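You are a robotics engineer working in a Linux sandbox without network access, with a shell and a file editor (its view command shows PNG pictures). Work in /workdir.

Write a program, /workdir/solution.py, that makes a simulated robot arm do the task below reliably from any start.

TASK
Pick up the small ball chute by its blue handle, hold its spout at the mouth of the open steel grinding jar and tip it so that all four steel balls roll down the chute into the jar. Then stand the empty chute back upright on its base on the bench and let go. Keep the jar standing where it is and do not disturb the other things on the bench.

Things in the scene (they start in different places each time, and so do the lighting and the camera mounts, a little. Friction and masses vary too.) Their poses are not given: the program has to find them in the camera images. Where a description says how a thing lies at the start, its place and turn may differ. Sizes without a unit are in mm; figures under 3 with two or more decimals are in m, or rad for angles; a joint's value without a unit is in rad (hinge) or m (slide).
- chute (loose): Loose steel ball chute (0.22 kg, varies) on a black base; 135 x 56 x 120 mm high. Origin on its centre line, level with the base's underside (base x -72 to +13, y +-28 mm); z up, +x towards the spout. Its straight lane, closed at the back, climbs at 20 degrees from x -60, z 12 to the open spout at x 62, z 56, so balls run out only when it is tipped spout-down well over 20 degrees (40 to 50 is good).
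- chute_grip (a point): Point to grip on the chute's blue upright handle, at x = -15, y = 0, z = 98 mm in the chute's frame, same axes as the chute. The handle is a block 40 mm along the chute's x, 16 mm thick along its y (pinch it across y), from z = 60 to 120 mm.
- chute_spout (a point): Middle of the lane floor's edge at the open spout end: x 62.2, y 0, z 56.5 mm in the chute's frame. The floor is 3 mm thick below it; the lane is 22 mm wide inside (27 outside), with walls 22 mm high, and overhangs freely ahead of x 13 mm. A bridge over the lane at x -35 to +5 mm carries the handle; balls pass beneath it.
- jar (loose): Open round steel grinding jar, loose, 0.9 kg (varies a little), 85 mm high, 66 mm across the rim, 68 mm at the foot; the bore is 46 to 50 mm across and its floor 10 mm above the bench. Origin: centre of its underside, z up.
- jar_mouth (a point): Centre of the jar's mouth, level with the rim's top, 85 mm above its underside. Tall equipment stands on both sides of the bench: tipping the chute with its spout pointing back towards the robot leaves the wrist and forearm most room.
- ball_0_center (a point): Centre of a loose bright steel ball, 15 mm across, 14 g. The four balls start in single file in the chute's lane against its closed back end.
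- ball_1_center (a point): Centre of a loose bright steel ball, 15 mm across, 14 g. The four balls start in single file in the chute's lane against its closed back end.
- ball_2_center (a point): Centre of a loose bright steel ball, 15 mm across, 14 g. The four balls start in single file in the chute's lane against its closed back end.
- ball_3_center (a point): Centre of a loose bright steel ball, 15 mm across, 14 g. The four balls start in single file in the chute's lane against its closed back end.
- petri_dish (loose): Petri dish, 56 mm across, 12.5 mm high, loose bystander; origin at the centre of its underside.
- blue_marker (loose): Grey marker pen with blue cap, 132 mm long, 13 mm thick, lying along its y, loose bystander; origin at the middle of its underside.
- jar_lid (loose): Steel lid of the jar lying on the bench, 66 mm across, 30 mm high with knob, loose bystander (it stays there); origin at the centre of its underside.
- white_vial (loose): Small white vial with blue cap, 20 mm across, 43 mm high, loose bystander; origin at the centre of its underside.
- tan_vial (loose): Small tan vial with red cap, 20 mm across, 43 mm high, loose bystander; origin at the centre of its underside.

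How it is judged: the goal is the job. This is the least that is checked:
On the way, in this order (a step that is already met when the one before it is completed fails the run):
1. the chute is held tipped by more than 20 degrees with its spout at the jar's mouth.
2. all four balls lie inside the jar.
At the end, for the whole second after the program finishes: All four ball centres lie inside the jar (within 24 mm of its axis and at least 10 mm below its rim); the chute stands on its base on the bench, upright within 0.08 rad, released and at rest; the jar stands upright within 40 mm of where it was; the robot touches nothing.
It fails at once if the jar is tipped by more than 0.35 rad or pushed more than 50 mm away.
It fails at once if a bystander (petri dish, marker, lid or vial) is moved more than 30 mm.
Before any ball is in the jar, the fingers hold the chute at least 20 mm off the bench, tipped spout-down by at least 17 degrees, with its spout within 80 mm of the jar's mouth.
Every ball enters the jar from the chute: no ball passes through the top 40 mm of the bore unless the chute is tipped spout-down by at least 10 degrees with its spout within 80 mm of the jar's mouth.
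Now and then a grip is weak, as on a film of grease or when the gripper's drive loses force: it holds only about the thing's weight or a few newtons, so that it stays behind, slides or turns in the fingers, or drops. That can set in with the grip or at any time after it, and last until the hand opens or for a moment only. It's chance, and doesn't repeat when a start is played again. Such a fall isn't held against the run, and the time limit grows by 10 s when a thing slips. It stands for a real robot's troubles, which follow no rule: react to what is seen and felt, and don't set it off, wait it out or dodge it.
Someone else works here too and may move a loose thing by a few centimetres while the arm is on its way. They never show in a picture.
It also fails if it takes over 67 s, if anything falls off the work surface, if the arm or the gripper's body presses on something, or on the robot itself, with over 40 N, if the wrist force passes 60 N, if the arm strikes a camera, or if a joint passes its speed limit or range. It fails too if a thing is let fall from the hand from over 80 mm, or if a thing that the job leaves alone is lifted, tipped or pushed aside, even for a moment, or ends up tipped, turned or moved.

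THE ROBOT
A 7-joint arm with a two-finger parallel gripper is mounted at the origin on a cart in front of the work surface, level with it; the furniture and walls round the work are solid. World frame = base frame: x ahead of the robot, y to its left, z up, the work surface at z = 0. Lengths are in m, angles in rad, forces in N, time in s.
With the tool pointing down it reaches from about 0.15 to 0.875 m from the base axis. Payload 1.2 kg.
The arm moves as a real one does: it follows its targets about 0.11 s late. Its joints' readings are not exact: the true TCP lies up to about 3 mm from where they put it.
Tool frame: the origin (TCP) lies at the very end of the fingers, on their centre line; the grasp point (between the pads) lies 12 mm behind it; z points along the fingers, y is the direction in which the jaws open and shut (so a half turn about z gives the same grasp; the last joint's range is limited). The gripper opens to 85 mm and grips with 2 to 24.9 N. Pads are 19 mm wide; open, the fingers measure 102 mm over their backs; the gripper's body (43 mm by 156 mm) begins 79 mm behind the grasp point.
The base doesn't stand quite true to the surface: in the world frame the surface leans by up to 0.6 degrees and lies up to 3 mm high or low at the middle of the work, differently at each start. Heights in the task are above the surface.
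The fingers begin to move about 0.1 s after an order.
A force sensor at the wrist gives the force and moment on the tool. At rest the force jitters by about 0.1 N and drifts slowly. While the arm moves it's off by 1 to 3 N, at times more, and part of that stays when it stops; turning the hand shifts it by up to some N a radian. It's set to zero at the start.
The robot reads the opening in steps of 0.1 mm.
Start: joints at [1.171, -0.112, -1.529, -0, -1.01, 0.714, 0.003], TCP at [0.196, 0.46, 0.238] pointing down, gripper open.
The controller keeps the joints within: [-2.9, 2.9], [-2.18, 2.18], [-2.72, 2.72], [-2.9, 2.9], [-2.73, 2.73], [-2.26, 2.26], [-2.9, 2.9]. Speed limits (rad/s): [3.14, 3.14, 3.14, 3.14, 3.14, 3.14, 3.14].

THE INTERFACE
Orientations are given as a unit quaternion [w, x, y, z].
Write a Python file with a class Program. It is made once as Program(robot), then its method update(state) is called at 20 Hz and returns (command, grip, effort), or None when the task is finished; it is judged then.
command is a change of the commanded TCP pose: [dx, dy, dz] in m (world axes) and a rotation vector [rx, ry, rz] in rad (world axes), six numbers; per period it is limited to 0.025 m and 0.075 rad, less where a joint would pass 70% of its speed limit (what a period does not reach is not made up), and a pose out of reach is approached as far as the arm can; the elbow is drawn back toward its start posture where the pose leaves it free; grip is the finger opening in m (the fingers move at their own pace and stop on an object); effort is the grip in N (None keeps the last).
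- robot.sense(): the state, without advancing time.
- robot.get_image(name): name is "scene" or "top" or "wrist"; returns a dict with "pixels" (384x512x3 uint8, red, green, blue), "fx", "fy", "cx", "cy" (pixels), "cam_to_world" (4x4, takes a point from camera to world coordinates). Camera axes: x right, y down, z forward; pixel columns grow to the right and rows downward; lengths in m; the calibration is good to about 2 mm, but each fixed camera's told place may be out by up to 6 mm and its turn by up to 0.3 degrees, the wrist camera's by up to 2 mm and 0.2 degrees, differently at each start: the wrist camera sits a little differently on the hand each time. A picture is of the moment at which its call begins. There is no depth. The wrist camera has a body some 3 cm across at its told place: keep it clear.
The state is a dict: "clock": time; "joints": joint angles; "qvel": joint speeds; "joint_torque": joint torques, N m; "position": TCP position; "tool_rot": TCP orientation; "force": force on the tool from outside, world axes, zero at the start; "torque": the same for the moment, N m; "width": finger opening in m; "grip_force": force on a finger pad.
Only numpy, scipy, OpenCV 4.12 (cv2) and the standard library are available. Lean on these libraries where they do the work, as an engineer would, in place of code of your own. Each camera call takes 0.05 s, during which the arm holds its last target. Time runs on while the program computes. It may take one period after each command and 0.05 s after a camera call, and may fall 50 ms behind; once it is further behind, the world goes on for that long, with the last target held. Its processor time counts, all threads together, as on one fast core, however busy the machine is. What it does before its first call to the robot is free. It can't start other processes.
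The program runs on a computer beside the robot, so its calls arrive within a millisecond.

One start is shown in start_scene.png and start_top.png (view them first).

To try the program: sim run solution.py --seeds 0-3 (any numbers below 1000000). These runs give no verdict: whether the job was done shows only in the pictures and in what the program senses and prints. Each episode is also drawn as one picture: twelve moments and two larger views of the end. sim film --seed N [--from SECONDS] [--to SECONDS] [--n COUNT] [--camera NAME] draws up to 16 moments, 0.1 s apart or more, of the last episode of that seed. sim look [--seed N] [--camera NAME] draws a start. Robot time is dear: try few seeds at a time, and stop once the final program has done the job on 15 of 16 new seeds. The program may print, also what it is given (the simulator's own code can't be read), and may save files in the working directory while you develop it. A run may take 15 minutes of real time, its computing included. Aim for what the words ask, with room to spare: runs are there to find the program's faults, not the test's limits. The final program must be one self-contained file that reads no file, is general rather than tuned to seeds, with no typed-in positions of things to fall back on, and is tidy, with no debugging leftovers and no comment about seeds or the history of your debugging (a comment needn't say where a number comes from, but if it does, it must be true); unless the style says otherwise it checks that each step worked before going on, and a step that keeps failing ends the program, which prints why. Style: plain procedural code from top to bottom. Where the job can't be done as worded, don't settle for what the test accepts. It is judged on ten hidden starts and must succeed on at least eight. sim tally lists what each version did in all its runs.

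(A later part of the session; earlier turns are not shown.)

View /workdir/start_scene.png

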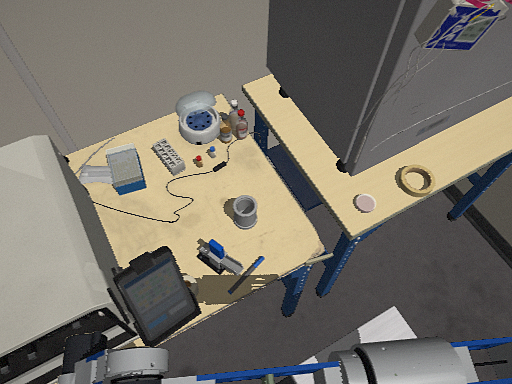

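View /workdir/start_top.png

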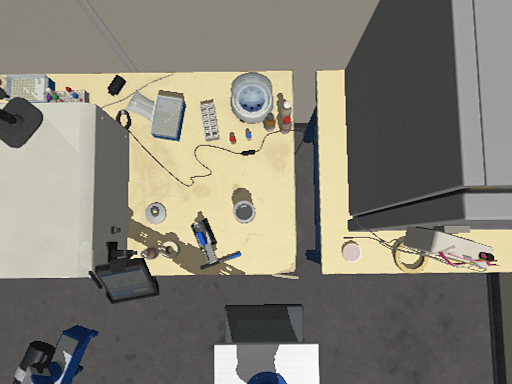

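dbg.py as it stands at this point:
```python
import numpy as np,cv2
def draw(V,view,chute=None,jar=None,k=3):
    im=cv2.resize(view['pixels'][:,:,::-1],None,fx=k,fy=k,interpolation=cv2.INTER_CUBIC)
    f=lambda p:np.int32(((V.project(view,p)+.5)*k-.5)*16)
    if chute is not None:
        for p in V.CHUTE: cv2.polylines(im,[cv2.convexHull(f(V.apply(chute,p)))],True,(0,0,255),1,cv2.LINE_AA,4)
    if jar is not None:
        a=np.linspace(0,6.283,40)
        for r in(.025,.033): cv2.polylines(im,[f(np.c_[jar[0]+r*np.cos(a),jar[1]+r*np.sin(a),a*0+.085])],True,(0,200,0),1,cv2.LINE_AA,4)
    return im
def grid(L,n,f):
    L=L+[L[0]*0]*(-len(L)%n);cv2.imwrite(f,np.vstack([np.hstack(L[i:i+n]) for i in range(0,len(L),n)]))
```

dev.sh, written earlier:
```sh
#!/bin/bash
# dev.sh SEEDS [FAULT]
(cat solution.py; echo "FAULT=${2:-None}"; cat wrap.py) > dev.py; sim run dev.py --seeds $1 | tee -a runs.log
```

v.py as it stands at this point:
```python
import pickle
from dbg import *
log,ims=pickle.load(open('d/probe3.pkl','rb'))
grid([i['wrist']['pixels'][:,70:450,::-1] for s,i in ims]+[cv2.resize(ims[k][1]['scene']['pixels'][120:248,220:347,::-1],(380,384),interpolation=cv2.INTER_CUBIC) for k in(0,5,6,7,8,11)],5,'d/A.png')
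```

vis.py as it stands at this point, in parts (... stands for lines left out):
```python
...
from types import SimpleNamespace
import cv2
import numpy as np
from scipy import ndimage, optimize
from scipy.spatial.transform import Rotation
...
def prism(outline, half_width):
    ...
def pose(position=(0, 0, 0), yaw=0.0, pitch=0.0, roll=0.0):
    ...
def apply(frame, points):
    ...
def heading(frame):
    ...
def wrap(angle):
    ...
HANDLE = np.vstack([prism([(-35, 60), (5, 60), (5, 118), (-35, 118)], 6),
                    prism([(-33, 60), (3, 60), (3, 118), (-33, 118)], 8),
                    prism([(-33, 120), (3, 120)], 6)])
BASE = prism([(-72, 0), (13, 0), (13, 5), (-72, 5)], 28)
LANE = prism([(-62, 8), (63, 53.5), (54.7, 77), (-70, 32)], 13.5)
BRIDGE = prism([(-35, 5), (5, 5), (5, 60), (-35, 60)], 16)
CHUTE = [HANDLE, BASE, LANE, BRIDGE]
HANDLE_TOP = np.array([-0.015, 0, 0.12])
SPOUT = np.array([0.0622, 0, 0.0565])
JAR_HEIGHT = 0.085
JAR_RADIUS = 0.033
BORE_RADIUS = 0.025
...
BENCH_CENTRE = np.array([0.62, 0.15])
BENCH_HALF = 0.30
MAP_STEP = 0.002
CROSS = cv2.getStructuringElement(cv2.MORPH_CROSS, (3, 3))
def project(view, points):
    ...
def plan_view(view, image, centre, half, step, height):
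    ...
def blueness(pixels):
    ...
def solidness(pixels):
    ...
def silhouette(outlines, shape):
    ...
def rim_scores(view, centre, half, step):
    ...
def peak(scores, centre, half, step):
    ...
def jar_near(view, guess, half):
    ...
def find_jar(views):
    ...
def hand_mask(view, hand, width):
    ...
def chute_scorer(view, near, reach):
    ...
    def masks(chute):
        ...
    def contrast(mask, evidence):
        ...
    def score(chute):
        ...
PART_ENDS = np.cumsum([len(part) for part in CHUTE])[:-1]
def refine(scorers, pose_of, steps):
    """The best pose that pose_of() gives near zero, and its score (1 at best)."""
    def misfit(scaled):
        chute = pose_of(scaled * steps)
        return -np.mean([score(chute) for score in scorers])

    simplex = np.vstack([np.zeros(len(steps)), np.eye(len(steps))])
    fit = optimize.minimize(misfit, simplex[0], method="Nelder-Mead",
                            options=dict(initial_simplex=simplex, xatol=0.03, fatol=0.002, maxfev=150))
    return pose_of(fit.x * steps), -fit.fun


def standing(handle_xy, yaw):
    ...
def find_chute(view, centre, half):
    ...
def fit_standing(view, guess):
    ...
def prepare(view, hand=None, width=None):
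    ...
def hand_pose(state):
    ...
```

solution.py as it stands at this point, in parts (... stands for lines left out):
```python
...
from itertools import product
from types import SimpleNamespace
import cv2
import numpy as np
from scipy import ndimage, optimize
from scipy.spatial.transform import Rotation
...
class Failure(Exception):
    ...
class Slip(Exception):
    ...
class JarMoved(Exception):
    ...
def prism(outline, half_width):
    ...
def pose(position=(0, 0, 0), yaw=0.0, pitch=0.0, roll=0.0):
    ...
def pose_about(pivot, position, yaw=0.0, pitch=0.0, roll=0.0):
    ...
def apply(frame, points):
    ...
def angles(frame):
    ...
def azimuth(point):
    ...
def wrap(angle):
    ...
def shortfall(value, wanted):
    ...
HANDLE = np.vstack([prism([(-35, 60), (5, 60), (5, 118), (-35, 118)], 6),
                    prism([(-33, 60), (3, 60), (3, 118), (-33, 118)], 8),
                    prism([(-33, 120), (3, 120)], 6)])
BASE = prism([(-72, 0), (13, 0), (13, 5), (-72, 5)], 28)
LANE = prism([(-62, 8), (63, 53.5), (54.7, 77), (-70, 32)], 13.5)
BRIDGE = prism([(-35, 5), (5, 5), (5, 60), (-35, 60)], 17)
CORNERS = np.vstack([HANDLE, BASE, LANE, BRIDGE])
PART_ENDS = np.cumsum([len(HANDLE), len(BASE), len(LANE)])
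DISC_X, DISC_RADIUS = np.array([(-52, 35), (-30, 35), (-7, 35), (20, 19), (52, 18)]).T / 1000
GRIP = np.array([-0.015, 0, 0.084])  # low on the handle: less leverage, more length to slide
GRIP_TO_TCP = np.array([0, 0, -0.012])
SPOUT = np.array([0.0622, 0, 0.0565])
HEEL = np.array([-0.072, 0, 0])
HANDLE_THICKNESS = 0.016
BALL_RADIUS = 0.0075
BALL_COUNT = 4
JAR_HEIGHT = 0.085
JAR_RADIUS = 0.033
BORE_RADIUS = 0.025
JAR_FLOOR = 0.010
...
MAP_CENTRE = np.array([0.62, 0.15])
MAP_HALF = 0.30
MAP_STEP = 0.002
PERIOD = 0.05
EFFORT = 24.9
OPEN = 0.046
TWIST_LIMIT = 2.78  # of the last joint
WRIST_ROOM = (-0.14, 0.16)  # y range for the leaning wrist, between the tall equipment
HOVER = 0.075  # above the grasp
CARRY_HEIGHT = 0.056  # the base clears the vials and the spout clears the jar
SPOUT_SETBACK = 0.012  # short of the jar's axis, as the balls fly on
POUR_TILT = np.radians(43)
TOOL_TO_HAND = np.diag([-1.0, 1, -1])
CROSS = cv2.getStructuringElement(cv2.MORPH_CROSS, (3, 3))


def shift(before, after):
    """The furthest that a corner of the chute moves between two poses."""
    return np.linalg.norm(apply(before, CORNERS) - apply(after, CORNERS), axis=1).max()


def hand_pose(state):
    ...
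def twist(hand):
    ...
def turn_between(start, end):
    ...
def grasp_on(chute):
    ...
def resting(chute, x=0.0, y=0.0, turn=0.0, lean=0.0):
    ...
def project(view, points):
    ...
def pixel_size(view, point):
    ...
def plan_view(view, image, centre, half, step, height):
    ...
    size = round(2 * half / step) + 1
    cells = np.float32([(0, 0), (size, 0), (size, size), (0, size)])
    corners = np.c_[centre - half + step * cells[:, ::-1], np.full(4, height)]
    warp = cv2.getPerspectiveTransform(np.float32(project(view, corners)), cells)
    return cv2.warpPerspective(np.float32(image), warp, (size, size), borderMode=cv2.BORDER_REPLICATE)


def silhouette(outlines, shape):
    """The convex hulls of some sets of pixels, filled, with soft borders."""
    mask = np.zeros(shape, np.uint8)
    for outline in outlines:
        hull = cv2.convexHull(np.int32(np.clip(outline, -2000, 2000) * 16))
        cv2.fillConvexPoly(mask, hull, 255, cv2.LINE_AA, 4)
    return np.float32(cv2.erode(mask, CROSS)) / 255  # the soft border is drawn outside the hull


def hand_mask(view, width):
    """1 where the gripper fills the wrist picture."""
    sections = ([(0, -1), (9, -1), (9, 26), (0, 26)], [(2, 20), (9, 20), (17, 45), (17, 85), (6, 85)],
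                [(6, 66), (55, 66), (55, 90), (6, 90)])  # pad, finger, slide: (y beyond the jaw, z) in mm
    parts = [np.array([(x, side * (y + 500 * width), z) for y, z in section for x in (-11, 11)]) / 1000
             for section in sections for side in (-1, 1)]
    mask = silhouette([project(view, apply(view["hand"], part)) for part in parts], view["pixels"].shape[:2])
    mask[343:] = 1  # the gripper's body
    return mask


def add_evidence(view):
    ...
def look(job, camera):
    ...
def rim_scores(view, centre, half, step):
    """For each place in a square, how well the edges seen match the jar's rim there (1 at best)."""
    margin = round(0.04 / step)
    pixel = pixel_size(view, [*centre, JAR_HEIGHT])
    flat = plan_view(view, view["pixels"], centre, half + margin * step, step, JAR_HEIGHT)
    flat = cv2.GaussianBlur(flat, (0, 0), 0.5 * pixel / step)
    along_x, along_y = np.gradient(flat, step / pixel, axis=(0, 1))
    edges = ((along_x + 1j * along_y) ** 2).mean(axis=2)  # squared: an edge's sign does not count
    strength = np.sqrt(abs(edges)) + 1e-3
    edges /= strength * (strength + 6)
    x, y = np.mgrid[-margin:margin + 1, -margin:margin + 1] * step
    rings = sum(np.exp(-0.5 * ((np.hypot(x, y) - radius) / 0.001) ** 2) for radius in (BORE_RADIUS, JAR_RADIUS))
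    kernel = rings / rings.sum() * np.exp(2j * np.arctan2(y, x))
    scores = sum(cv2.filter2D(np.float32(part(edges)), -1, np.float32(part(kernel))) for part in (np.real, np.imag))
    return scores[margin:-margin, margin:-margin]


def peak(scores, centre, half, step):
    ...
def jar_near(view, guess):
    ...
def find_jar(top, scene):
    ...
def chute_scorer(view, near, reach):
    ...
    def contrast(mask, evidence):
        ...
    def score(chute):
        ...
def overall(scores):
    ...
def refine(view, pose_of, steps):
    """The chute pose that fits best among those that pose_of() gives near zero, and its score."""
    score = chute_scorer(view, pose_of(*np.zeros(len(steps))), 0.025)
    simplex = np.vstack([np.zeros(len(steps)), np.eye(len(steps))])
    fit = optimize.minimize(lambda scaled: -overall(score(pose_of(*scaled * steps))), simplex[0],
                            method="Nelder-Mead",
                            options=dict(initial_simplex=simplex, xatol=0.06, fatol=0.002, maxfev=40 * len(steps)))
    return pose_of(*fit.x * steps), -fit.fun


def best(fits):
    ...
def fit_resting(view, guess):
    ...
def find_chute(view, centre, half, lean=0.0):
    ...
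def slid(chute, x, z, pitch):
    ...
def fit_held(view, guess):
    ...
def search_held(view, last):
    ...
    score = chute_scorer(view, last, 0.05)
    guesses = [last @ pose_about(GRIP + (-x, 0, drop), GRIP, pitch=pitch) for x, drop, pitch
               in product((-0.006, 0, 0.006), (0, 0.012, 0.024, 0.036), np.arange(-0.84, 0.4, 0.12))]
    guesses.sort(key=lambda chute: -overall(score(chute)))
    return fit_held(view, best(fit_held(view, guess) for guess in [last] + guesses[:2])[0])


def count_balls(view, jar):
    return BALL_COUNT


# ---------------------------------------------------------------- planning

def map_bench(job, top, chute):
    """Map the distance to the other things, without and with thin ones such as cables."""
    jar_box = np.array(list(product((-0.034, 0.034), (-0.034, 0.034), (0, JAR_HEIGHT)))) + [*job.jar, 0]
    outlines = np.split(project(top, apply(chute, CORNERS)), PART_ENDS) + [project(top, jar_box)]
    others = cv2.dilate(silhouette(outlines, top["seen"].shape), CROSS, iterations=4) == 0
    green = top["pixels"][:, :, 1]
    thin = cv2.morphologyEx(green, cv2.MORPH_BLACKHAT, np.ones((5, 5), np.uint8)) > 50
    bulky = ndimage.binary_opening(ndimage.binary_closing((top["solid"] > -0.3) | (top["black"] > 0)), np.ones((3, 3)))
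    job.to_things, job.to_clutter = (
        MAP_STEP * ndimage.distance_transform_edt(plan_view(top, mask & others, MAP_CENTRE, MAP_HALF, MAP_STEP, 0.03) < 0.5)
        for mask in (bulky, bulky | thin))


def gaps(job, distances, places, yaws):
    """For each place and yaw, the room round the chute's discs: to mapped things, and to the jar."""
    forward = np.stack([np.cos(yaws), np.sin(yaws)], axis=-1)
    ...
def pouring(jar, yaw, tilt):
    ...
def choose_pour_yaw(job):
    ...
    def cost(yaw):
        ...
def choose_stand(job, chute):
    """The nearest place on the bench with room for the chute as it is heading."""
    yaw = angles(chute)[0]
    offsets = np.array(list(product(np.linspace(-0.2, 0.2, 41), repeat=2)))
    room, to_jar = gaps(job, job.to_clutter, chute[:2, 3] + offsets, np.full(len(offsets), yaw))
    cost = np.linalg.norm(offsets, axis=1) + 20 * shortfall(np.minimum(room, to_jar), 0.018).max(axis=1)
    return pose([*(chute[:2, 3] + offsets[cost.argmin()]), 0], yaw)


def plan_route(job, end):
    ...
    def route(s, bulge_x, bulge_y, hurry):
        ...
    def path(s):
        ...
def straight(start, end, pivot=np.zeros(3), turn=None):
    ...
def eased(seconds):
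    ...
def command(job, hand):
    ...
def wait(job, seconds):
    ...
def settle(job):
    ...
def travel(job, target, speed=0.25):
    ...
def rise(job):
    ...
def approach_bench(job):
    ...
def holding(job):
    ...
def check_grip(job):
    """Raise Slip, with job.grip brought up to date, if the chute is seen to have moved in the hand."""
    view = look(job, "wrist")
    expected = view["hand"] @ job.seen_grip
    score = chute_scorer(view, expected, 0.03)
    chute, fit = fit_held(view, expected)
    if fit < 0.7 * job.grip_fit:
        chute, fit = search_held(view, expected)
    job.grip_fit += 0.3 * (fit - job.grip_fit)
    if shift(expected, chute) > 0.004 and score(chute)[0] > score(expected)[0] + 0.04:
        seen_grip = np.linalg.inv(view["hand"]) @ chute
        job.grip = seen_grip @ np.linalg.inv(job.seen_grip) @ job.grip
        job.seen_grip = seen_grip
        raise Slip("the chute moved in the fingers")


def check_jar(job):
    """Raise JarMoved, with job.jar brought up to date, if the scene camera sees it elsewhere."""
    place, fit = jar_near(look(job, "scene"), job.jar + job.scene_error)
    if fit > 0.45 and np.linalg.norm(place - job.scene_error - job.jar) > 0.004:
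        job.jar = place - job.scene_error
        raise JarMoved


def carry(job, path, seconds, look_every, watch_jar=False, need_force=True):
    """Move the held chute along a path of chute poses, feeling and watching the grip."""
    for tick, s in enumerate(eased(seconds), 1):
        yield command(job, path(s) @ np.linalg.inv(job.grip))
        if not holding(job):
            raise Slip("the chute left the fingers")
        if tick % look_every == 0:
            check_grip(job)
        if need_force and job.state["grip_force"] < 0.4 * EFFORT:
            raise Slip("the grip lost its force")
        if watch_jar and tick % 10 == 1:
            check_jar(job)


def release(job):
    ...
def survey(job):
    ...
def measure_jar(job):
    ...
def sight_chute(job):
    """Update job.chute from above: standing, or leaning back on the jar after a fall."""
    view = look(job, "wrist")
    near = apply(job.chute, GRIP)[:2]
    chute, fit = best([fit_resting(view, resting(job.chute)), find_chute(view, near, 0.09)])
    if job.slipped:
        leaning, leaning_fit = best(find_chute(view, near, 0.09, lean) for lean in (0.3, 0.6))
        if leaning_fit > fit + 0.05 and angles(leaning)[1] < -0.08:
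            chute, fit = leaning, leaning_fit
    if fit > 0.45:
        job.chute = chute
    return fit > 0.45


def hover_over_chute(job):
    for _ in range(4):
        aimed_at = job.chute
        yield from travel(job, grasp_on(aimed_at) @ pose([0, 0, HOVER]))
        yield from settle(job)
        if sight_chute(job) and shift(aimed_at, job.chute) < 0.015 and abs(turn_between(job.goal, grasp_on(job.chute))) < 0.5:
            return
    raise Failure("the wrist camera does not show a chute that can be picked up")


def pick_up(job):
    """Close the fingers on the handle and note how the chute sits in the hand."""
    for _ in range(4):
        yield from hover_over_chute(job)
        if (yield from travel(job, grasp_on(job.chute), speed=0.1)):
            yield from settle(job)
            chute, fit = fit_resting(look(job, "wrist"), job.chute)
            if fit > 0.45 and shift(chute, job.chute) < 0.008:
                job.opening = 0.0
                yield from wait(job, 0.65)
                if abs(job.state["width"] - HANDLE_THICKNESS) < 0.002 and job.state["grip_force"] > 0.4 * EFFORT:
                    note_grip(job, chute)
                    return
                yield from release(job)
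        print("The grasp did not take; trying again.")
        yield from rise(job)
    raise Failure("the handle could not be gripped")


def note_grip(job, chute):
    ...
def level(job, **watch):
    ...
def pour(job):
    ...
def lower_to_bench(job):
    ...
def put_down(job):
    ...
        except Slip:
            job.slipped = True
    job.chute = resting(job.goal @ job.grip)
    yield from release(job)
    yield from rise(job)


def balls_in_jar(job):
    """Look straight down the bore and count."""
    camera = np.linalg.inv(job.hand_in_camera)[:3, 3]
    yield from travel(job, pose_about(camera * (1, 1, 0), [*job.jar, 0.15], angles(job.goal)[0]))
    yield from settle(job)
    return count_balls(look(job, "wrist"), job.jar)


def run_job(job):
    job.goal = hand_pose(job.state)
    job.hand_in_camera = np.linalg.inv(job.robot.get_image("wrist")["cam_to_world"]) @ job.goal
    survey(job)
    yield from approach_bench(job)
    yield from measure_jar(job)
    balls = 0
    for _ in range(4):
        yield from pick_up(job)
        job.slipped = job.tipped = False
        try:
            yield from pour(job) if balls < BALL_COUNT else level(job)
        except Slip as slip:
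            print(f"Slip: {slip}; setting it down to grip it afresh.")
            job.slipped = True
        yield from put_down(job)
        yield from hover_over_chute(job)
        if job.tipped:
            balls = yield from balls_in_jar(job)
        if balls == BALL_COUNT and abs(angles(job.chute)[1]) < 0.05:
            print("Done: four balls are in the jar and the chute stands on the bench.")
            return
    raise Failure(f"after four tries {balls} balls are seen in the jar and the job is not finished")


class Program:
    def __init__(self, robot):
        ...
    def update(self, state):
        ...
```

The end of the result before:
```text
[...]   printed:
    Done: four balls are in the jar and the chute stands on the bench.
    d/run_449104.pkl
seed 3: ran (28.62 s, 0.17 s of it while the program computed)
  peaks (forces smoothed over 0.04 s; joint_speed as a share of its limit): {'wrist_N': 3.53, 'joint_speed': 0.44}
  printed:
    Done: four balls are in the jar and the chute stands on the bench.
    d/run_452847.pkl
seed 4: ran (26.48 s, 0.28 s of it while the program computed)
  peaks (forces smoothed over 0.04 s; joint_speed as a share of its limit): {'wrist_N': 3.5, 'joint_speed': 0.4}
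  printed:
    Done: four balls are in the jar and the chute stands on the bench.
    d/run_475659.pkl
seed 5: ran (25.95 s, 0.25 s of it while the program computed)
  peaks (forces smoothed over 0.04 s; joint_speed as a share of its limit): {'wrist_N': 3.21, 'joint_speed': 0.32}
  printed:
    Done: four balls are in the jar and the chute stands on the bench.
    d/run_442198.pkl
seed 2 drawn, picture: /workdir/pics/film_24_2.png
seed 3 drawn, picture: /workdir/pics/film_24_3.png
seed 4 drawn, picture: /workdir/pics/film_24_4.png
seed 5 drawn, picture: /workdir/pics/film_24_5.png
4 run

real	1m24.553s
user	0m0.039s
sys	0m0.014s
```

```bash
cd /workdir; cat > show.py <<'E'
import sys,pickle,solution as V
from dbg import *
np.set_printoptions(precision=4,suppress=True,linewidth=200)
def load(n): return pickle.load(open(f'd/run_{n}.pkl','rb'))
def full(i):
    v=dict(i['v']);v['seen']=np.ones((384,512),np.float32)
    if i['cam']=='wrist':v['seen']-=V.hand_mask(v,i['w'])
    V.add_evidence(v);return v
def tile(i,S=300,half=None,over=True):
    v=i['v'];c=None
    if i['cam']=='wrist' and over: c=v['hand']@i['seen_grip'] if i['w']<.02 and i['seen_grip'] is not None else i['chute']
    im=draw(V,v,c,None,2)
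    if half or i['cam']!='wrist': u=V.project(v,[*i['jar'],.06])+((0,0) if half else (-15,-15));half=half or 55
    else:u=(240,215);half=140
    im=cv2.resize(cv2.getRectSubPix(im,(4*half,4*half),(float(u[0]*2),float(u[1]*2))),(S,S),interpolation=cv2.INTER_AREA if half>70 else cv2.INTER_CUBIC)
    cv2.putText(im,'%.1f %s'%(i['t'],i['ph']),(3,14),0,.45,(255,255,0),1);return im
if __name__=='__main__':
    T=[]
    for n in sys.argv[1:]:
        L=load(n);I=L['im'];sel=lambda c,p:[i for i in I if i['cam']==c and i['ph']==p] or [I[-1]]
        T+=[tile(sel('wrist','pick_up')[-1]),tile(sel('scene','pour')[-1]),tile(sel('wrist','pour')[-1]),tile(sel('wrist','hover_over_chute')[-1]),tile(sel('wrist','balls_in_jar')[-1],half=50,over=False),tile(I[-2],half=70)]
    grid(T,6,'d/A.png')
E
python3 show.py 449104 452847 475659 442198; python3 -c "
from show import *
print('\n'.join(load(452847)['ev']))
for n in 449104,452847,475659,442198:
  L=load(n);o=[]
  for i in L['im']:
    if i['cam']=='wrist' and i['w']<.02 and i['seen_grip'] is not None:
      v=full(i);e=v['hand']@i['seen_grip'];c,f=V.fit_held(v,e);s=V.chute_scorer(v,e,.03);o.append([V.shift(e,c)*1e3,f,*s(e),s(c)[0]-s(e)[0]])
  print(n,np.min(o,0),np.median(o,0),np.max(o,0),i['grip'][:3,3],i['seen_grip'][:3,3],V.angles(i['seen_grip']));print([e for e in L['ev'] if 'jar_near' in e or 'find_ch' in e or 'yaw' in e])
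"
```

View /workdir/d/A.png

```text
0.00 find_jar [0.472 0.048] 0.684
0.00 find_chute [ 0.6192  0.0899  0.     -0.3517  0.      0.    ] 0.745
2.22 > measure_jar
3.62 jar_near [0.471 0.057] 0.319
3.62 jar_near [0.47  0.055] 0.318
3.62 > pick_up
3.62 > hover_over_chute
7.12 find_chute [ 0.6182  0.0952  0.     -0.3532  0.      0.    ] 0.776
9.22 > pour
9.22 > level
10.17 choose_pour_yaw 3.2815926535897937
10.22 jar_near [0.47  0.054] 0.492
10.87 jar_near [0.471 0.054] 0.505
11.57 jar_near [0.47  0.054] 0.49
12.22 jar_near [0.47  0.054] 0.471
12.92 jar_near [0.47  0.055] 0.453
13.57 jar_near [0.471 0.055] 0.533
14.27 jar_near [0.47  0.055] 0.464
14.92 jar_near [0.47  0.055] 0.433
19.27 > put_down
19.27 > level
22.27 > lower_to_bench
24.02 > release
25.02 > hover_over_chute
25.67 find_chute [ 0.5832  0.0979  0.     -2.9907  0.      0.    ] 0.778
25.67 > balls_in_jar
27.17 count_balls 4
449104 [0.     0.775  0.7668 0.643  0.7689 0.    ] [0.9055 0.8117 0.8034 0.7769 0.7974 0.0316] [1.5434 0.8324 0.8512 0.795  0.8559 0.0446] [-0.0151  0.     -0.0721] [-0.0158  0.0006 -0.0743] [3.1416 0.0024 0.    ]
['0.00 find_chute [0.5813 0.1167 0.     0.9844 0.     0.    ] 0.842', '3.54 jar_near [0.444 0.045] 0.518', '3.54 jar_near [0.442 0.051] 0.662', '6.34 find_chute [0.5769 0.1184 0.     0.9787 0.     0.    ] 0.814', '9.44 choose_pour_yaw 3.0015926535897934', '9.49 jar_near [0.442 0.051] 0.714', '10.14 jar_near [0.442 0.051] 0.69', '10.84 jar_near [0.442 0.051] 0.707', '11.49 jar_near [0.442 0.051] 0.711', '12.19 jar_near [0.442 0.051] 0.727', '12.84 jar_near [0.442 0.051] 0.603', '13.19 jar_near [0.442 0.051] 0.564', '23.69 find_chute [0.5974 0.0648 0.     3.0003 0.     0.    ] 0.8']
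452847 [ 0.1013  0.7528  0.7611  0.6574  0.6871 -0.0023] [1.7614 0.7919 0.7935 0.7395 0.7726 0.0401] [3.0838 0.8308 0.8173 0.7747 0.8297 0.0647] [-0.0148 -0.     -0.0721] [-0.0151  0.0009 -0.0742] [-3.1416 -0.0034  0.    ]
['0.00 find_chute [ 0.6192  0.0899  0.     -0.3517  0.      0.    ] 0.745', '3.62 jar_near [0.471 0.057] 0.319', '3.62 jar_near [0.47  0.055] 0.318', '7.12 find_chute [ 0.6182  0.0952  0.     -0.3532  0.      0.    ] 0.776', '10.17 choose_pour_yaw 3.2815926535897937', '10.22 jar_near [0.47  0.054] 0.492', '10.87 jar_near [0.471 0.054] 0.505', '11.57 jar_near [0.47  0.054] 0.49', '12.22 jar_near [0.47  0.054] 0.471', '12.92 jar_near [0.47  0.055] 0.453', '13.57 jar_near [0.471 0.055] 0.533', '14.27 jar_near [0.47  0.055] 0.464', '14.92 jar_near [0.47  0.055] 0.433', '25.67 find_chute [ 0.5832  0.0979  0.     -2.9907  0.      0.    ] 0.778']
475659 [0.1681 0.7665 0.791  0.6267 0.6925 0.0002] [1.4596 0.7968 0.8135 0.6691 0.7439 0.0405] [2.2358 0.8096 0.8393 0.7542 0.7799 0.0611] [-0.0141  0.     -0.0722] [-0.0134  0.0013 -0.075 ] [3.1416 0.0306 0.    ]
['0.00 find_chute [ 0.5708  0.11    0.     -1.1396  0.      0.    ] 0.81', '3.84 jar_near [ 0.54  -0.004] 0.583', '3.84 jar_near [ 0.54  -0.008] 0.648', '6.49 find_chute [ 0.5735  0.1098  0.     -1.127   0.      0.    ] 0.764', '9.54 choose_pour_yaw 3.2015926535897936', '9.59 jar_near [ 0.54  -0.008] 0.678', '10.24 jar_near [ 0.54  -0.009] 0.667', '10.94 jar_near [ 0.54  -0.009] 0.617', '11.59 jar_near [ 0.54  -0.008] 0.548', '12.29 jar_near [ 0.54  -0.008] 0.527', '13.14 jar_near [ 0.54  -0.008] 0.527', '23.39 find_chute [ 0.6544 -0.0391  0.     -3.0797  0.      0.    ] 0.747']
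442198 [ 0.      0.8147  0.8192  0.7019  0.7283 -0.0025] [1.1955 0.8281 0.8695 0.737  0.7776 0.013 ] [3.9386 0.854  0.889  0.7631 0.8659 0.0309] [-0.0142  0.     -0.0721] [-0.0141  0.0007 -0.0778] [-3.1416  0.0502  0.    ]
['0.00 find_chute [ 0.5367  0.2133  0.     -1.7083  0.      0.    ] 0.762', '3.95 jar_near [ 0.554 -0.014] 0.554', '3.95 jar_near [ 0.555 -0.016] 0.725', '5.95 find_chute [ 0.5347  0.2163  0.     -1.7081  0.      0.    ] 0.794', '9.05 choose_pour_yaw 3.1215926535897935', '9.10 jar_near [ 0.543 -0.017] 0.331', '9.75 jar_near [ 0.597 -0.035] 0.341', '10.45 jar_near [ 0.555 -0.015] 0.515', '11.10 jar_near [ 0.555 -0.016] 0.725', '11.80 jar_near [ 0.555 -0.017] 0.654', '12.40 jar_near [ 0.555 -0.017] 0.633', '23.15 find_chute [0.6183 0.0523 0.     3.1187 0.     0.    ] 0.781']
Traceback (most recent call last):
  File "/workdir/show.py", line 21, in <module>
    T+=[tile(sel('wrist','pick_up')[-1]),tile(sel('scene','pour')[-1]),tile(sel('wrist','pour')[-1]),tile(sel('wrist','hover_over_chute')[-1]),tile(sel('wrist','balls_in_jar')[-1],half=50,over=False),tile(I[-2],half=70)]
        ~~~~^^^^^^^^^^^^^^^^^^^^^^^^^^^^
  File "/workdir/show.py", line 12, in tile
    im=draw(V,v,c,None,2)
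  File "/workdir/dbg.py", line 6, in draw
    for p in V.CHUTE: cv2.polylines(im,[cv2.convexHull(f(V.apply(chute,p)))],True,(0,0,255),1,cv2.LINE_AA,4)
             ^^^^^^^
AttributeError: module 'solution' has no attribute 'CHUTE'
```

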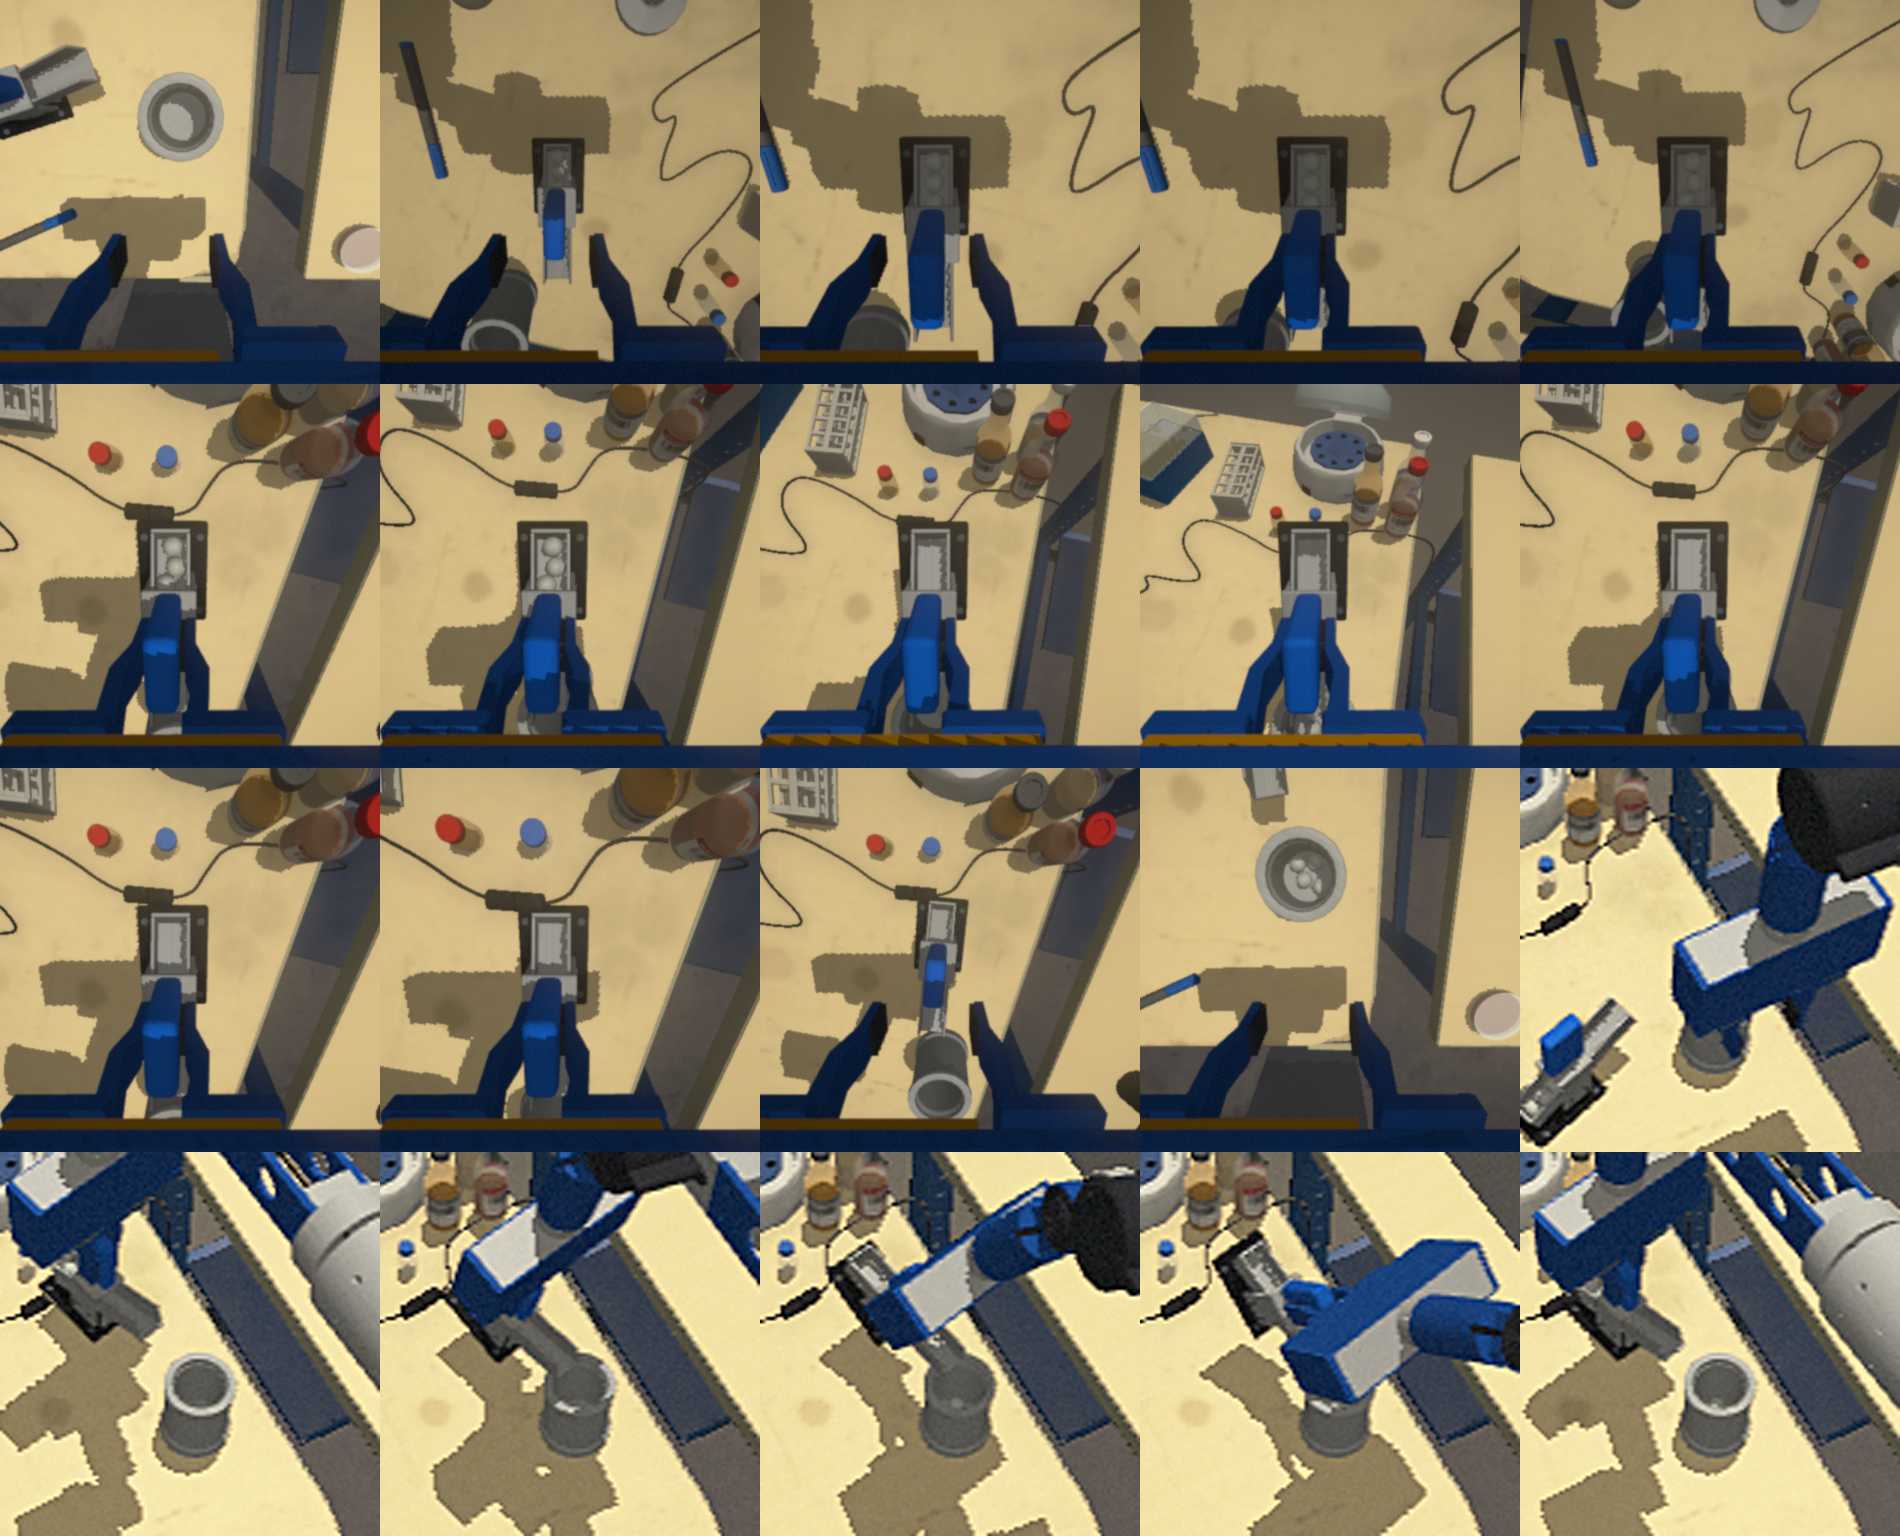

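```bash
cd /workdir; rm d/A.png; sed -i 's/V.CHUTE/np.split(V.CORNERS,V.PART_ENDS)/' dbg.py; python3 show.py 449104 452847 475659 442198
```

View /workdir/d/A.png

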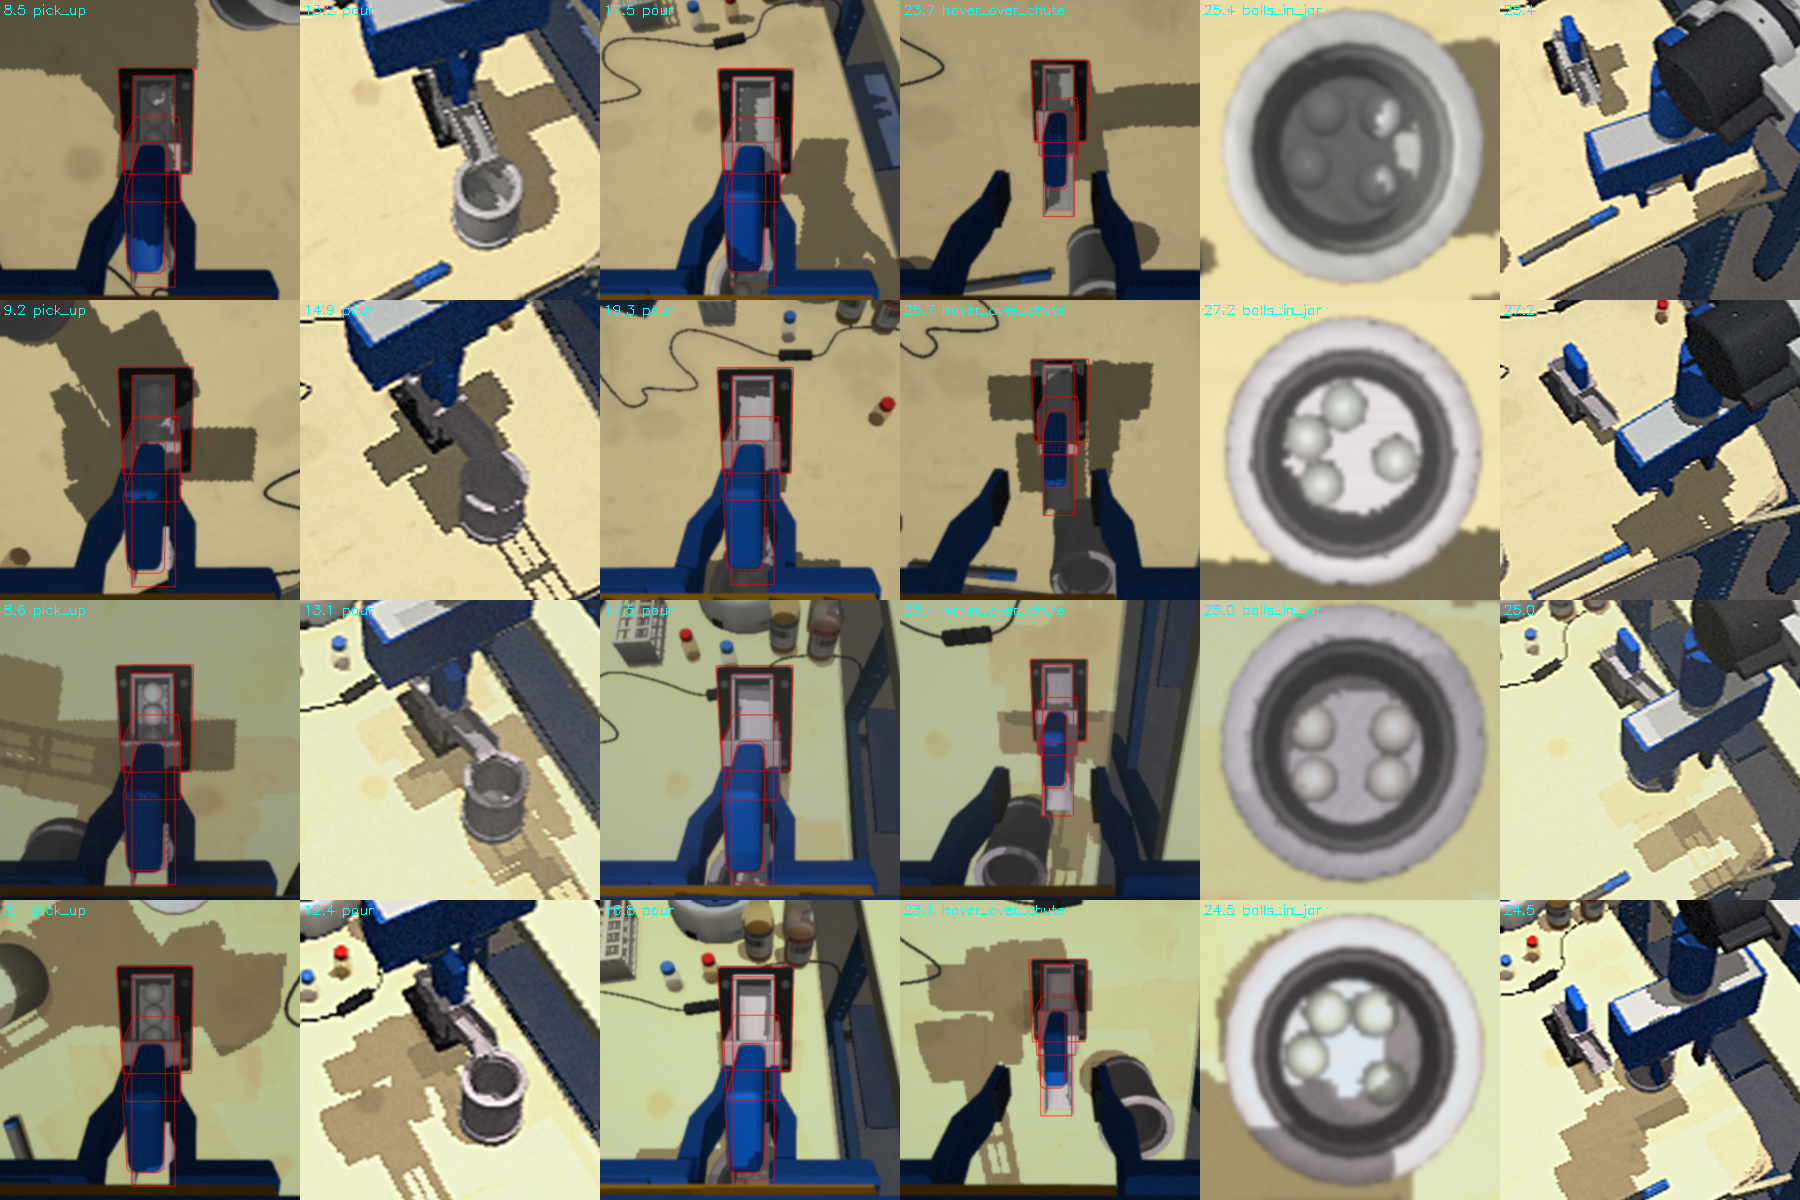

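```bash
cd /workdir; cat > ed.py <<'E'
s=open('solution.py').read()
def rep(a,b):
    global s
    assert s.count(a)==1,(s.count(a),a);s=s.replace(a,b)
def fn(name,b):
    global s
    i=s.index('def '+name+'(');j=s.index('\n\n\n',i);s=s[:i]+b.strip('\n')+s[j:]
def save():open('solution.py','w').write(s)
E
python3 - <<'E'
from ed import *
fn('silhouette','''
def silhouette(outlines, shape, oversample=4):
    """How much of each pixel is covered by the convex hulls of some sets of image points."""
    mask = np.zeros(np.multiply(shape, oversample), np.uint8)
    for outline in outlines:
        fine = (np.clip(outline, -2000, 2000) + 0.5) * oversample - 0.5
        cv2.fillConvexPoly(mask, cv2.convexHull(np.int32(np.round(fine))), 255)
    return np.float32(cv2.resize(mask, shape[::-1], interpolation=cv2.INTER_AREA)) / 255
''')
rep('CROSS = cv2.getStructuringElement(cv2.MORPH_CROSS, (3, 3))\n','')
rep('cv2.dilate(silhouette(outlines, top["seen"].shape), CROSS, iterations=4) == 0','~ndimage.binary_dilation(silhouette(outlines, top["seen"].shape), iterations=3)')
rep('flat = cv2.GaussianBlur(flat, (0, 0), 0.5 * pixel / step)','flat = np.log(cv2.GaussianBlur(flat, (0, 0), 0.5 * pixel / step) + 20)  # alike in light and shade')
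rep('''np.sqrt(abs(edges)) + 1e-3
    edges /= strength * (strength + 6)''','''np.sqrt(abs(edges)) + 1e-6
    edges /= strength * (strength + 0.02)''')
fn('count_balls','''
def count_balls(view, jar):
    """Balls on the jar's floor: spots towards which the picture brightens from all sides."""
    step, half = 0.0005, 0.03
    flat = plan_view(view, view["pixels"].mean(axis=2), jar, half, step, JAR_FLOOR + BALL_RADIUS)
    slopes = np.array(np.gradient(cv2.GaussianBlur(flat, (0, 0), 1.2)))
    slopes /= np.hypot(*slopes) + 0.2
    offsets = (np.indices(flat.shape) - round(half / step)) * step
    radii = np.hypot(*offsets)
    ring = (radii > 0.35 * BALL_RADIUS) & (radii < 0.85 * BALL_RADIUS)
    inwards = -offsets / np.maximum(radii, step) * ring / ring.sum()
    scores = sum(cv2.filter2D(slope, -1, kernel) for slope, kernel in zip(slopes, inwards))
    scores[radii > BORE_RADIUS - 0.004] = 0
    peaks = scores[scores == ndimage.maximum_filter(scores, round(2 * BALL_RADIUS / step))]
    print(np.sort(peaks)[::-1][:6])
    return int((peaks > 0.45).sum())
''')
rep('''    return count_balls(look(job, "wrist"), job.jar)''','''    view = look(job, "wrist")
    place, fit = jar_near(view, job.jar)
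    if fit < 0.25:
        raise Failure("the jar is not seen standing where it was")
    job.jar = place
    return count_balls(view, job.jar)''')
rep('def check_jar(job):','def check_jar(job, least_fit):');rep('if fit > 0.45 and np.linalg.norm(place - job.scene','if fit > least_fit and np.linalg.norm(place - job.scene')
rep('''== 1:
            check_jar(job)''','''== 1:
            check_jar(job, 0.55)  # strict, as the arm may be hiding it''')
rep('''            check_jar(job)
''','''            check_jar(job, 0.35)
''')
rep('''    cost = np.linalg.norm(offsets, axis=1) + 20 * shortfall(np.minimum(room, to_jar), 0.018).max(axis=1)''','''    crowding = np.maximum(shortfall(room, 0.025), shortfall(to_jar, 0.018)).max(axis=1)
    cost = np.linalg.norm(offsets, axis=1) + 20 * crowding''')
save()
E
cat > t3.py <<'E'
from show import *
import time
for n in sys.argv[1:]:
  L=load(n);o=[];g=None;t=time.process_time()
  for i in L['im']:
    if i['cam']=='wrist' and i['w']<.02 and i['seen_grip'] is not None:
      v=full(i)
      if g is None: g=np.linalg.inv(v['hand'])@V.fit_held(v,V.fit_held(v,v['hand']@i['seen_grip'])[0])[0]
      e=v['hand']@g;c,f=V.fit_held(v,e);s=V.chute_scorer(v,e,.03);o.append([V.shift(e,c)*1e3,f,*s(e),s(c)[0]-s(e)[0]])
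  print(n,np.min(o,0),np.median(o,0),np.max(o,0),g[:3,3],V.angles(g),(time.process_time()-t)/len(o))
  print(np.array([V.jar_near(i['v'],i['jar'])[1] for i in L['im'] if i['ph']=='measure_jar' or i['cam']=='scene' and i['ph']=='pour']))
  for i in L['im']:
    if i['ph']=='balls_in_jar':j,f=V.jar_near(i['v'],i['jar']);print(j-i['jar'],f,V.count_balls(i['v'],j))
E
export OMP_NUM_THREADS=1; python3 t3.py 449104 452847 475659 442198; python3 -c "
from show import *
log,ims=pickle.load(open('d/probe3.pkl','rb'))
for k in 0,-1:V.count_balls(ims[k][1]['wrist'],np.array([.554,-.021]))"
```

```text
449104 [0.     0.7421 0.7246 0.6203 0.7188 0.    ] [1.7082 0.7802 0.7589 0.7398 0.7377 0.0261] [2.7709 0.7966 0.8094 0.7685 0.7952 0.0438] [-0.0157  0.0006 -0.0755] [3.1416 0.0139 0.    ] 0.05447906216666666
[0.6087 0.7054 0.764  0.7372 0.7521 0.7558 0.7722 0.6479 0.6033]
[0.9079 0.9042 0.9034 0.8866 0.8705 0.6004]
[-0.001  0.   ] 0.6396489 6
452847 [ 0.      0.7409  0.7413  0.6511  0.6856 -0.0009] [0.9434 0.7784 0.7809 0.7297 0.745  0.0276] [1.8926 0.8021 0.8238 0.7603 0.8092 0.0586] [-0.0157  0.0009 -0.0765] [3.1416 0.0072 0.    ] 0.05650994924615385
[0.4369 0.4204 0.5325 0.5501 0.5252 0.5127 0.5087 0.587  0.5162 0.5013]
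[0.9164 0.8906 0.8609 0.833  0.5862 0.574 ]
[-0.002 -0.001] 0.63288057 8
475659 [ 0.1594  0.7385  0.7532  0.6001  0.6743 -0.0002] [1.2226 0.7682 0.7975 0.6426 0.7257 0.0164] [3.637  0.7839 0.822  0.7306 0.7694 0.035 ] [-0.0139  0.0013 -0.077 ] [ 3.1416  0.0444 -0.    ] 0.05404322710344828
[0.7275 0.7148 0.7196 0.7039 0.6609 0.6038 0.5932 0.5926]
[0.9639 0.96   0.9589 0.9547 0.7107 0.5912]
[ 0.    -0.001] 0.6715218 7
442198 [ 0.      0.7815  0.7924  0.677   0.713  -0.0004] [1.1622 0.8025 0.8394 0.7252 0.7697 0.0066] [4.3078 0.8251 0.8559 0.7543 0.8501 0.0225] [-0.0146  0.0007 -0.0787] [-3.1416  0.0528  0.    ] 0.05762569255932204
[0.6535 0.7746 0.3776 0.3848 0.5519 0.7617 0.6864 0.6665]
[0.9517 0.9309 0.9157 0.8331 0.613  0.5422]
[-0.001 -0.001] 0.6269362 6
[0.5531 0.5366 0.5188 0.4893 0.447  0.3666]
[0.9389 0.9261 0.8208 0.7253 0.6369 0.5949]
```

```bash
cd /workdir; python3 - <<'E'
from ed import *
rep('''    scores[radii > BORE''','''    scores -= np.hypot(*(cv2.filter2D(slope, -1, ring / ring.sum()) for slope in slopes))  # one-sided edges
    scores[radii > BORE''')
rep('peaks > 0.45','peaks > 0.55')
rep('''    chute, fit = fit_held(view, expected)
    if fit < 0.7 * job.grip_fit:
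        chute, fit = search_held(view, expected)
    job.grip_fit += 0.3 * (fit - job.grip_fit)
    if shift(expected, chute) > 0.004 and score(chute)[0] > score(expected)[0] + 0.04:''','''    if overall(score(expected)) > job.grip_fit - 0.05:
        return
    chute, job.grip_fit = fit_held(view, expected)
    if job.grip_fit < 0.6:
        chute, job.grip_fit = search_held(view, expected)
    job.grip_fit = max(job.grip_fit, 0.6)
    if shift(expected, chute) > 0.004 and score(chute)[0] > score(expected)[0] + 0.1:''')
rep('chute_scorer(view, expected, 0.03)','chute_scorer(view, expected, 0.04)')
rep('''    fit = optimize.minimize(lambda scaled: -overall(score(pose_of(*scaled * steps))), simplex[0],
                            method="Nelder-Mead",''','''
    def misfit(scaled):
        return 0.002 * np.linalg.norm(scaled) - overall(score(pose_of(*scaled * steps)))

    fit = optimize.minimize(misfit, simplex[0], method="Nelder-Mead",''')
save()
E
export OMP_NUM_THREADS=1; python3 t3.py 449104 452847 475659 442198; python3 -c "
from show import *
log,ims=pickle.load(open('d/probe3.pkl','rb'))
for k in 0,-1:V.count_balls(ims[k][1]['wrist'],np.array([.554,-.021]))"; ./dev.sh 6-13
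```

```text
449104 [0.     0.7429 0.7299 0.6216 0.7149 0.    ] [1.6459 0.7803 0.7663 0.7426 0.7343 0.0204] [2.8665 0.7973 0.8131 0.7712 0.792  0.042 ] [-0.0157  0.0006 -0.0758] [3.1416 0.0183 0.    ] 0.04838505876666667
[0.6087 0.7054 0.764  0.7372 0.7521 0.7558 0.7722 0.6479 0.6033]
[0.8602 0.8401 0.8367 0.8352 0.7668 0.4402]
[-0.001  0.   ] 0.6396489 5
452847 [ 0.1585  0.7426  0.7425  0.6511  0.6856 -0.0016] [1.0761 0.7781 0.7824 0.7297 0.7449 0.0286] [1.8413 0.8016 0.822  0.7603 0.8096 0.0474] [-0.0156  0.0009 -0.0765] [3.1416 0.0088 0.    ] 0.047484975492307686
[0.4369 0.4204 0.5325 0.5501 0.5252 0.5127 0.5087 0.587  0.5162 0.5013]
[0.8895 0.8648 0.8569 0.7901 0.5096 0.4181]
[-0.002 -0.001] 0.63288057 4
475659 [ 0.      0.7415  0.7542  0.5978  0.6743 -0.0011] [1.0438 0.7681 0.7999 0.6415 0.7243 0.0153] [2.533  0.7781 0.8234 0.7303 0.7637 0.0288] [-0.0142  0.0013 -0.0771] [-3.1416  0.0431  0.    ] 0.051469532603448276
[0.7275 0.7148 0.7196 0.7039 0.6609 0.6038 0.5932 0.5926]
[0.9389 0.9271 0.9243 0.9133 0.4918 0.4872]
[ 0.    -0.001] 0.6715218 4
442198 [ 0.      0.7833  0.7877  0.6837  0.6961 -0.0071] [0.9992 0.7997 0.8331 0.7225 0.7564 0.0097] [3.6847 0.8233 0.8494 0.7526 0.8465 0.0261] [-0.0143  0.0007 -0.0783] [-3.1416  0.0515  0.    ] 0.05039782886440678
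[0.6535 0.7746 0.3776 0.3848 0.5519 0.7617 0.6864 0.6665]
[0.9429 0.8595 0.8184 0.5828 0.4202 0.0875]
[-0.001 -0.001] 0.6269362 4
[0.2739 0.2547 0.154  0.0965 0.     0.    ]
[0.902  0.8676 0.6405 0.614  0.4672 0.4568]
seed 6: ran (25.67 s, 0.52 s of it while the program computed)
  peaks (forces smoothed over 0.04 s; joint_speed as a share of its limit): {'wrist_N': 3.86, 'joint_speed': 0.31}
  printed:
    [0.9106 0.8717 0.8475 0.8296 0.4499 0.4331]
    Done: four balls are in the jar and the chute stands on the bench.
    d/run_459819.pkl
seed 7: ran (49.14 s, 3.54 s of it while the program computed)
  peaks (forces smoothed over 0.04 s; joint_speed as a share of its limit): {'wrist_N': 3.57, 'joint_speed': 0.31}
  printed:
    [0.9562 0.9507 0.9381 0.91   0.8164 0.701 ]
    Stopped: after four tries 6 balls are seen in the jar and the job is not finished.
    d/run_460152.pkl
seed 8: ran (24.42 s, 0.62 s of it while the program computed)
  peaks (forces smoothed over 0.04 s; joint_speed as a share of its limit): {'wrist_N': 3.31, 'joint_speed': 0.32}
  printed:
    [0.9037 0.8381 0.8102 0.8058 0.4898 0.3803]
    Done: four balls are in the jar and the chute stands on the bench.
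    d/run_445702.pkl
seed 9: ran (30.22 s, 0.97 s of it while the program computed)
  peaks (forces smoothed over 0.04 s; joint_speed as a share of its limit): {'wrist_N': 3.93, 'joint_speed': 0.41}
  printed:
    [0.9249 0.9166 0.9036 0.6565 0.5396 0.4644]
    Done: four balls are in the jar and the chute stands on the bench.
    d/run_449031.pkl
seed 10: ran (47.63 s, 2.02 s of it while the program computed)
  peaks (forces smoothed over 0.04 s; joint_speed as a share of its limit): {'wrist_N': 3.98, 'joint_speed': 0.31}
  printed:
    [0.9193 0.9118 0.8916 0.5856 0.5642 0.4344]
    Stopped: after four tries 5 balls are seen in the jar and the job is not finished.
    d/run_464200.pkl
seed 11: ran (29.71 s, 0.61 s of it while the program computed)
  peaks (forces smoothed over 0.04 s; joint_speed as a share of its limit): {'wrist_N': 3.49, 'joint_speed': 0.33}
  printed:
    [0.7509 0.7447 0.6962 0.6824 0.533  0.5115]
    Done: four balls are in the jar and the chute stands on the bench.
    d/run_437465.pkl
seed 12: ran (27.77 s, 0.62 s of it while the program computed)
  peaks (forces smoothed over 0.04 s; joint_speed as a share of its limit): {'wrist_N': 3.9, 'joint_speed': 0.38}
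  printed:
    [0.9147 0.9131 0.908  0.9079 0.482  0.4731]
    Done: four balls are in the jar and the chute stands on the bench.
    d/run_437209.pkl
seed 13: stopped at 48.20 s: the program stopped with an error, or used up its computing time (48.2 s, 1.55 s of it while the program computed)
  peaks (forces smoothed over 0.04 s; joint_speed as a share of its limit): {'wrist_N': 4.19, 'joint_speed': 0.32}
  printed:
    Traceback (most recent call last):
      File "/workdir/dev.py", line 795, in update
        f='d/run_%d.pkl'%int(abs(_L['im'][0]['v']['cam_to_world'][0][3])*1e6);print(f);_pk.dump(_L,open(f,'wb'))
                                                                                       ~~~~~~~~^^^^^^^^^^^^^^^^^
    OSError: [Errno 27] File too large
    [0.8912 0.8735 0.8691 0.8659 0.737  0.6135]
    Stopped: after four tries 6 balls are seen in the jar and the job is not finished.
    d/run_473799.pkl
seed 6 drawn, picture: /workdir/pics/film_32_6.png
seed 7 drawn, picture: /workdir/pics/film_32_7.png
seed 8 drawn, picture: /workdir/pics/film_32_8.png
seed 9 drawn, picture: /workdir/pics/film_32_9.png
seed 10 drawn, picture: /workdir/pics/film_32_10.png
seed 11 drawn, picture: /workdir/pics/film_32_11.png
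seed 12 drawn, picture: /workdir/pics/film_32_12.png
seed 13 drawn, picture: /workdir/pics/film_32_13.png
8 run
```

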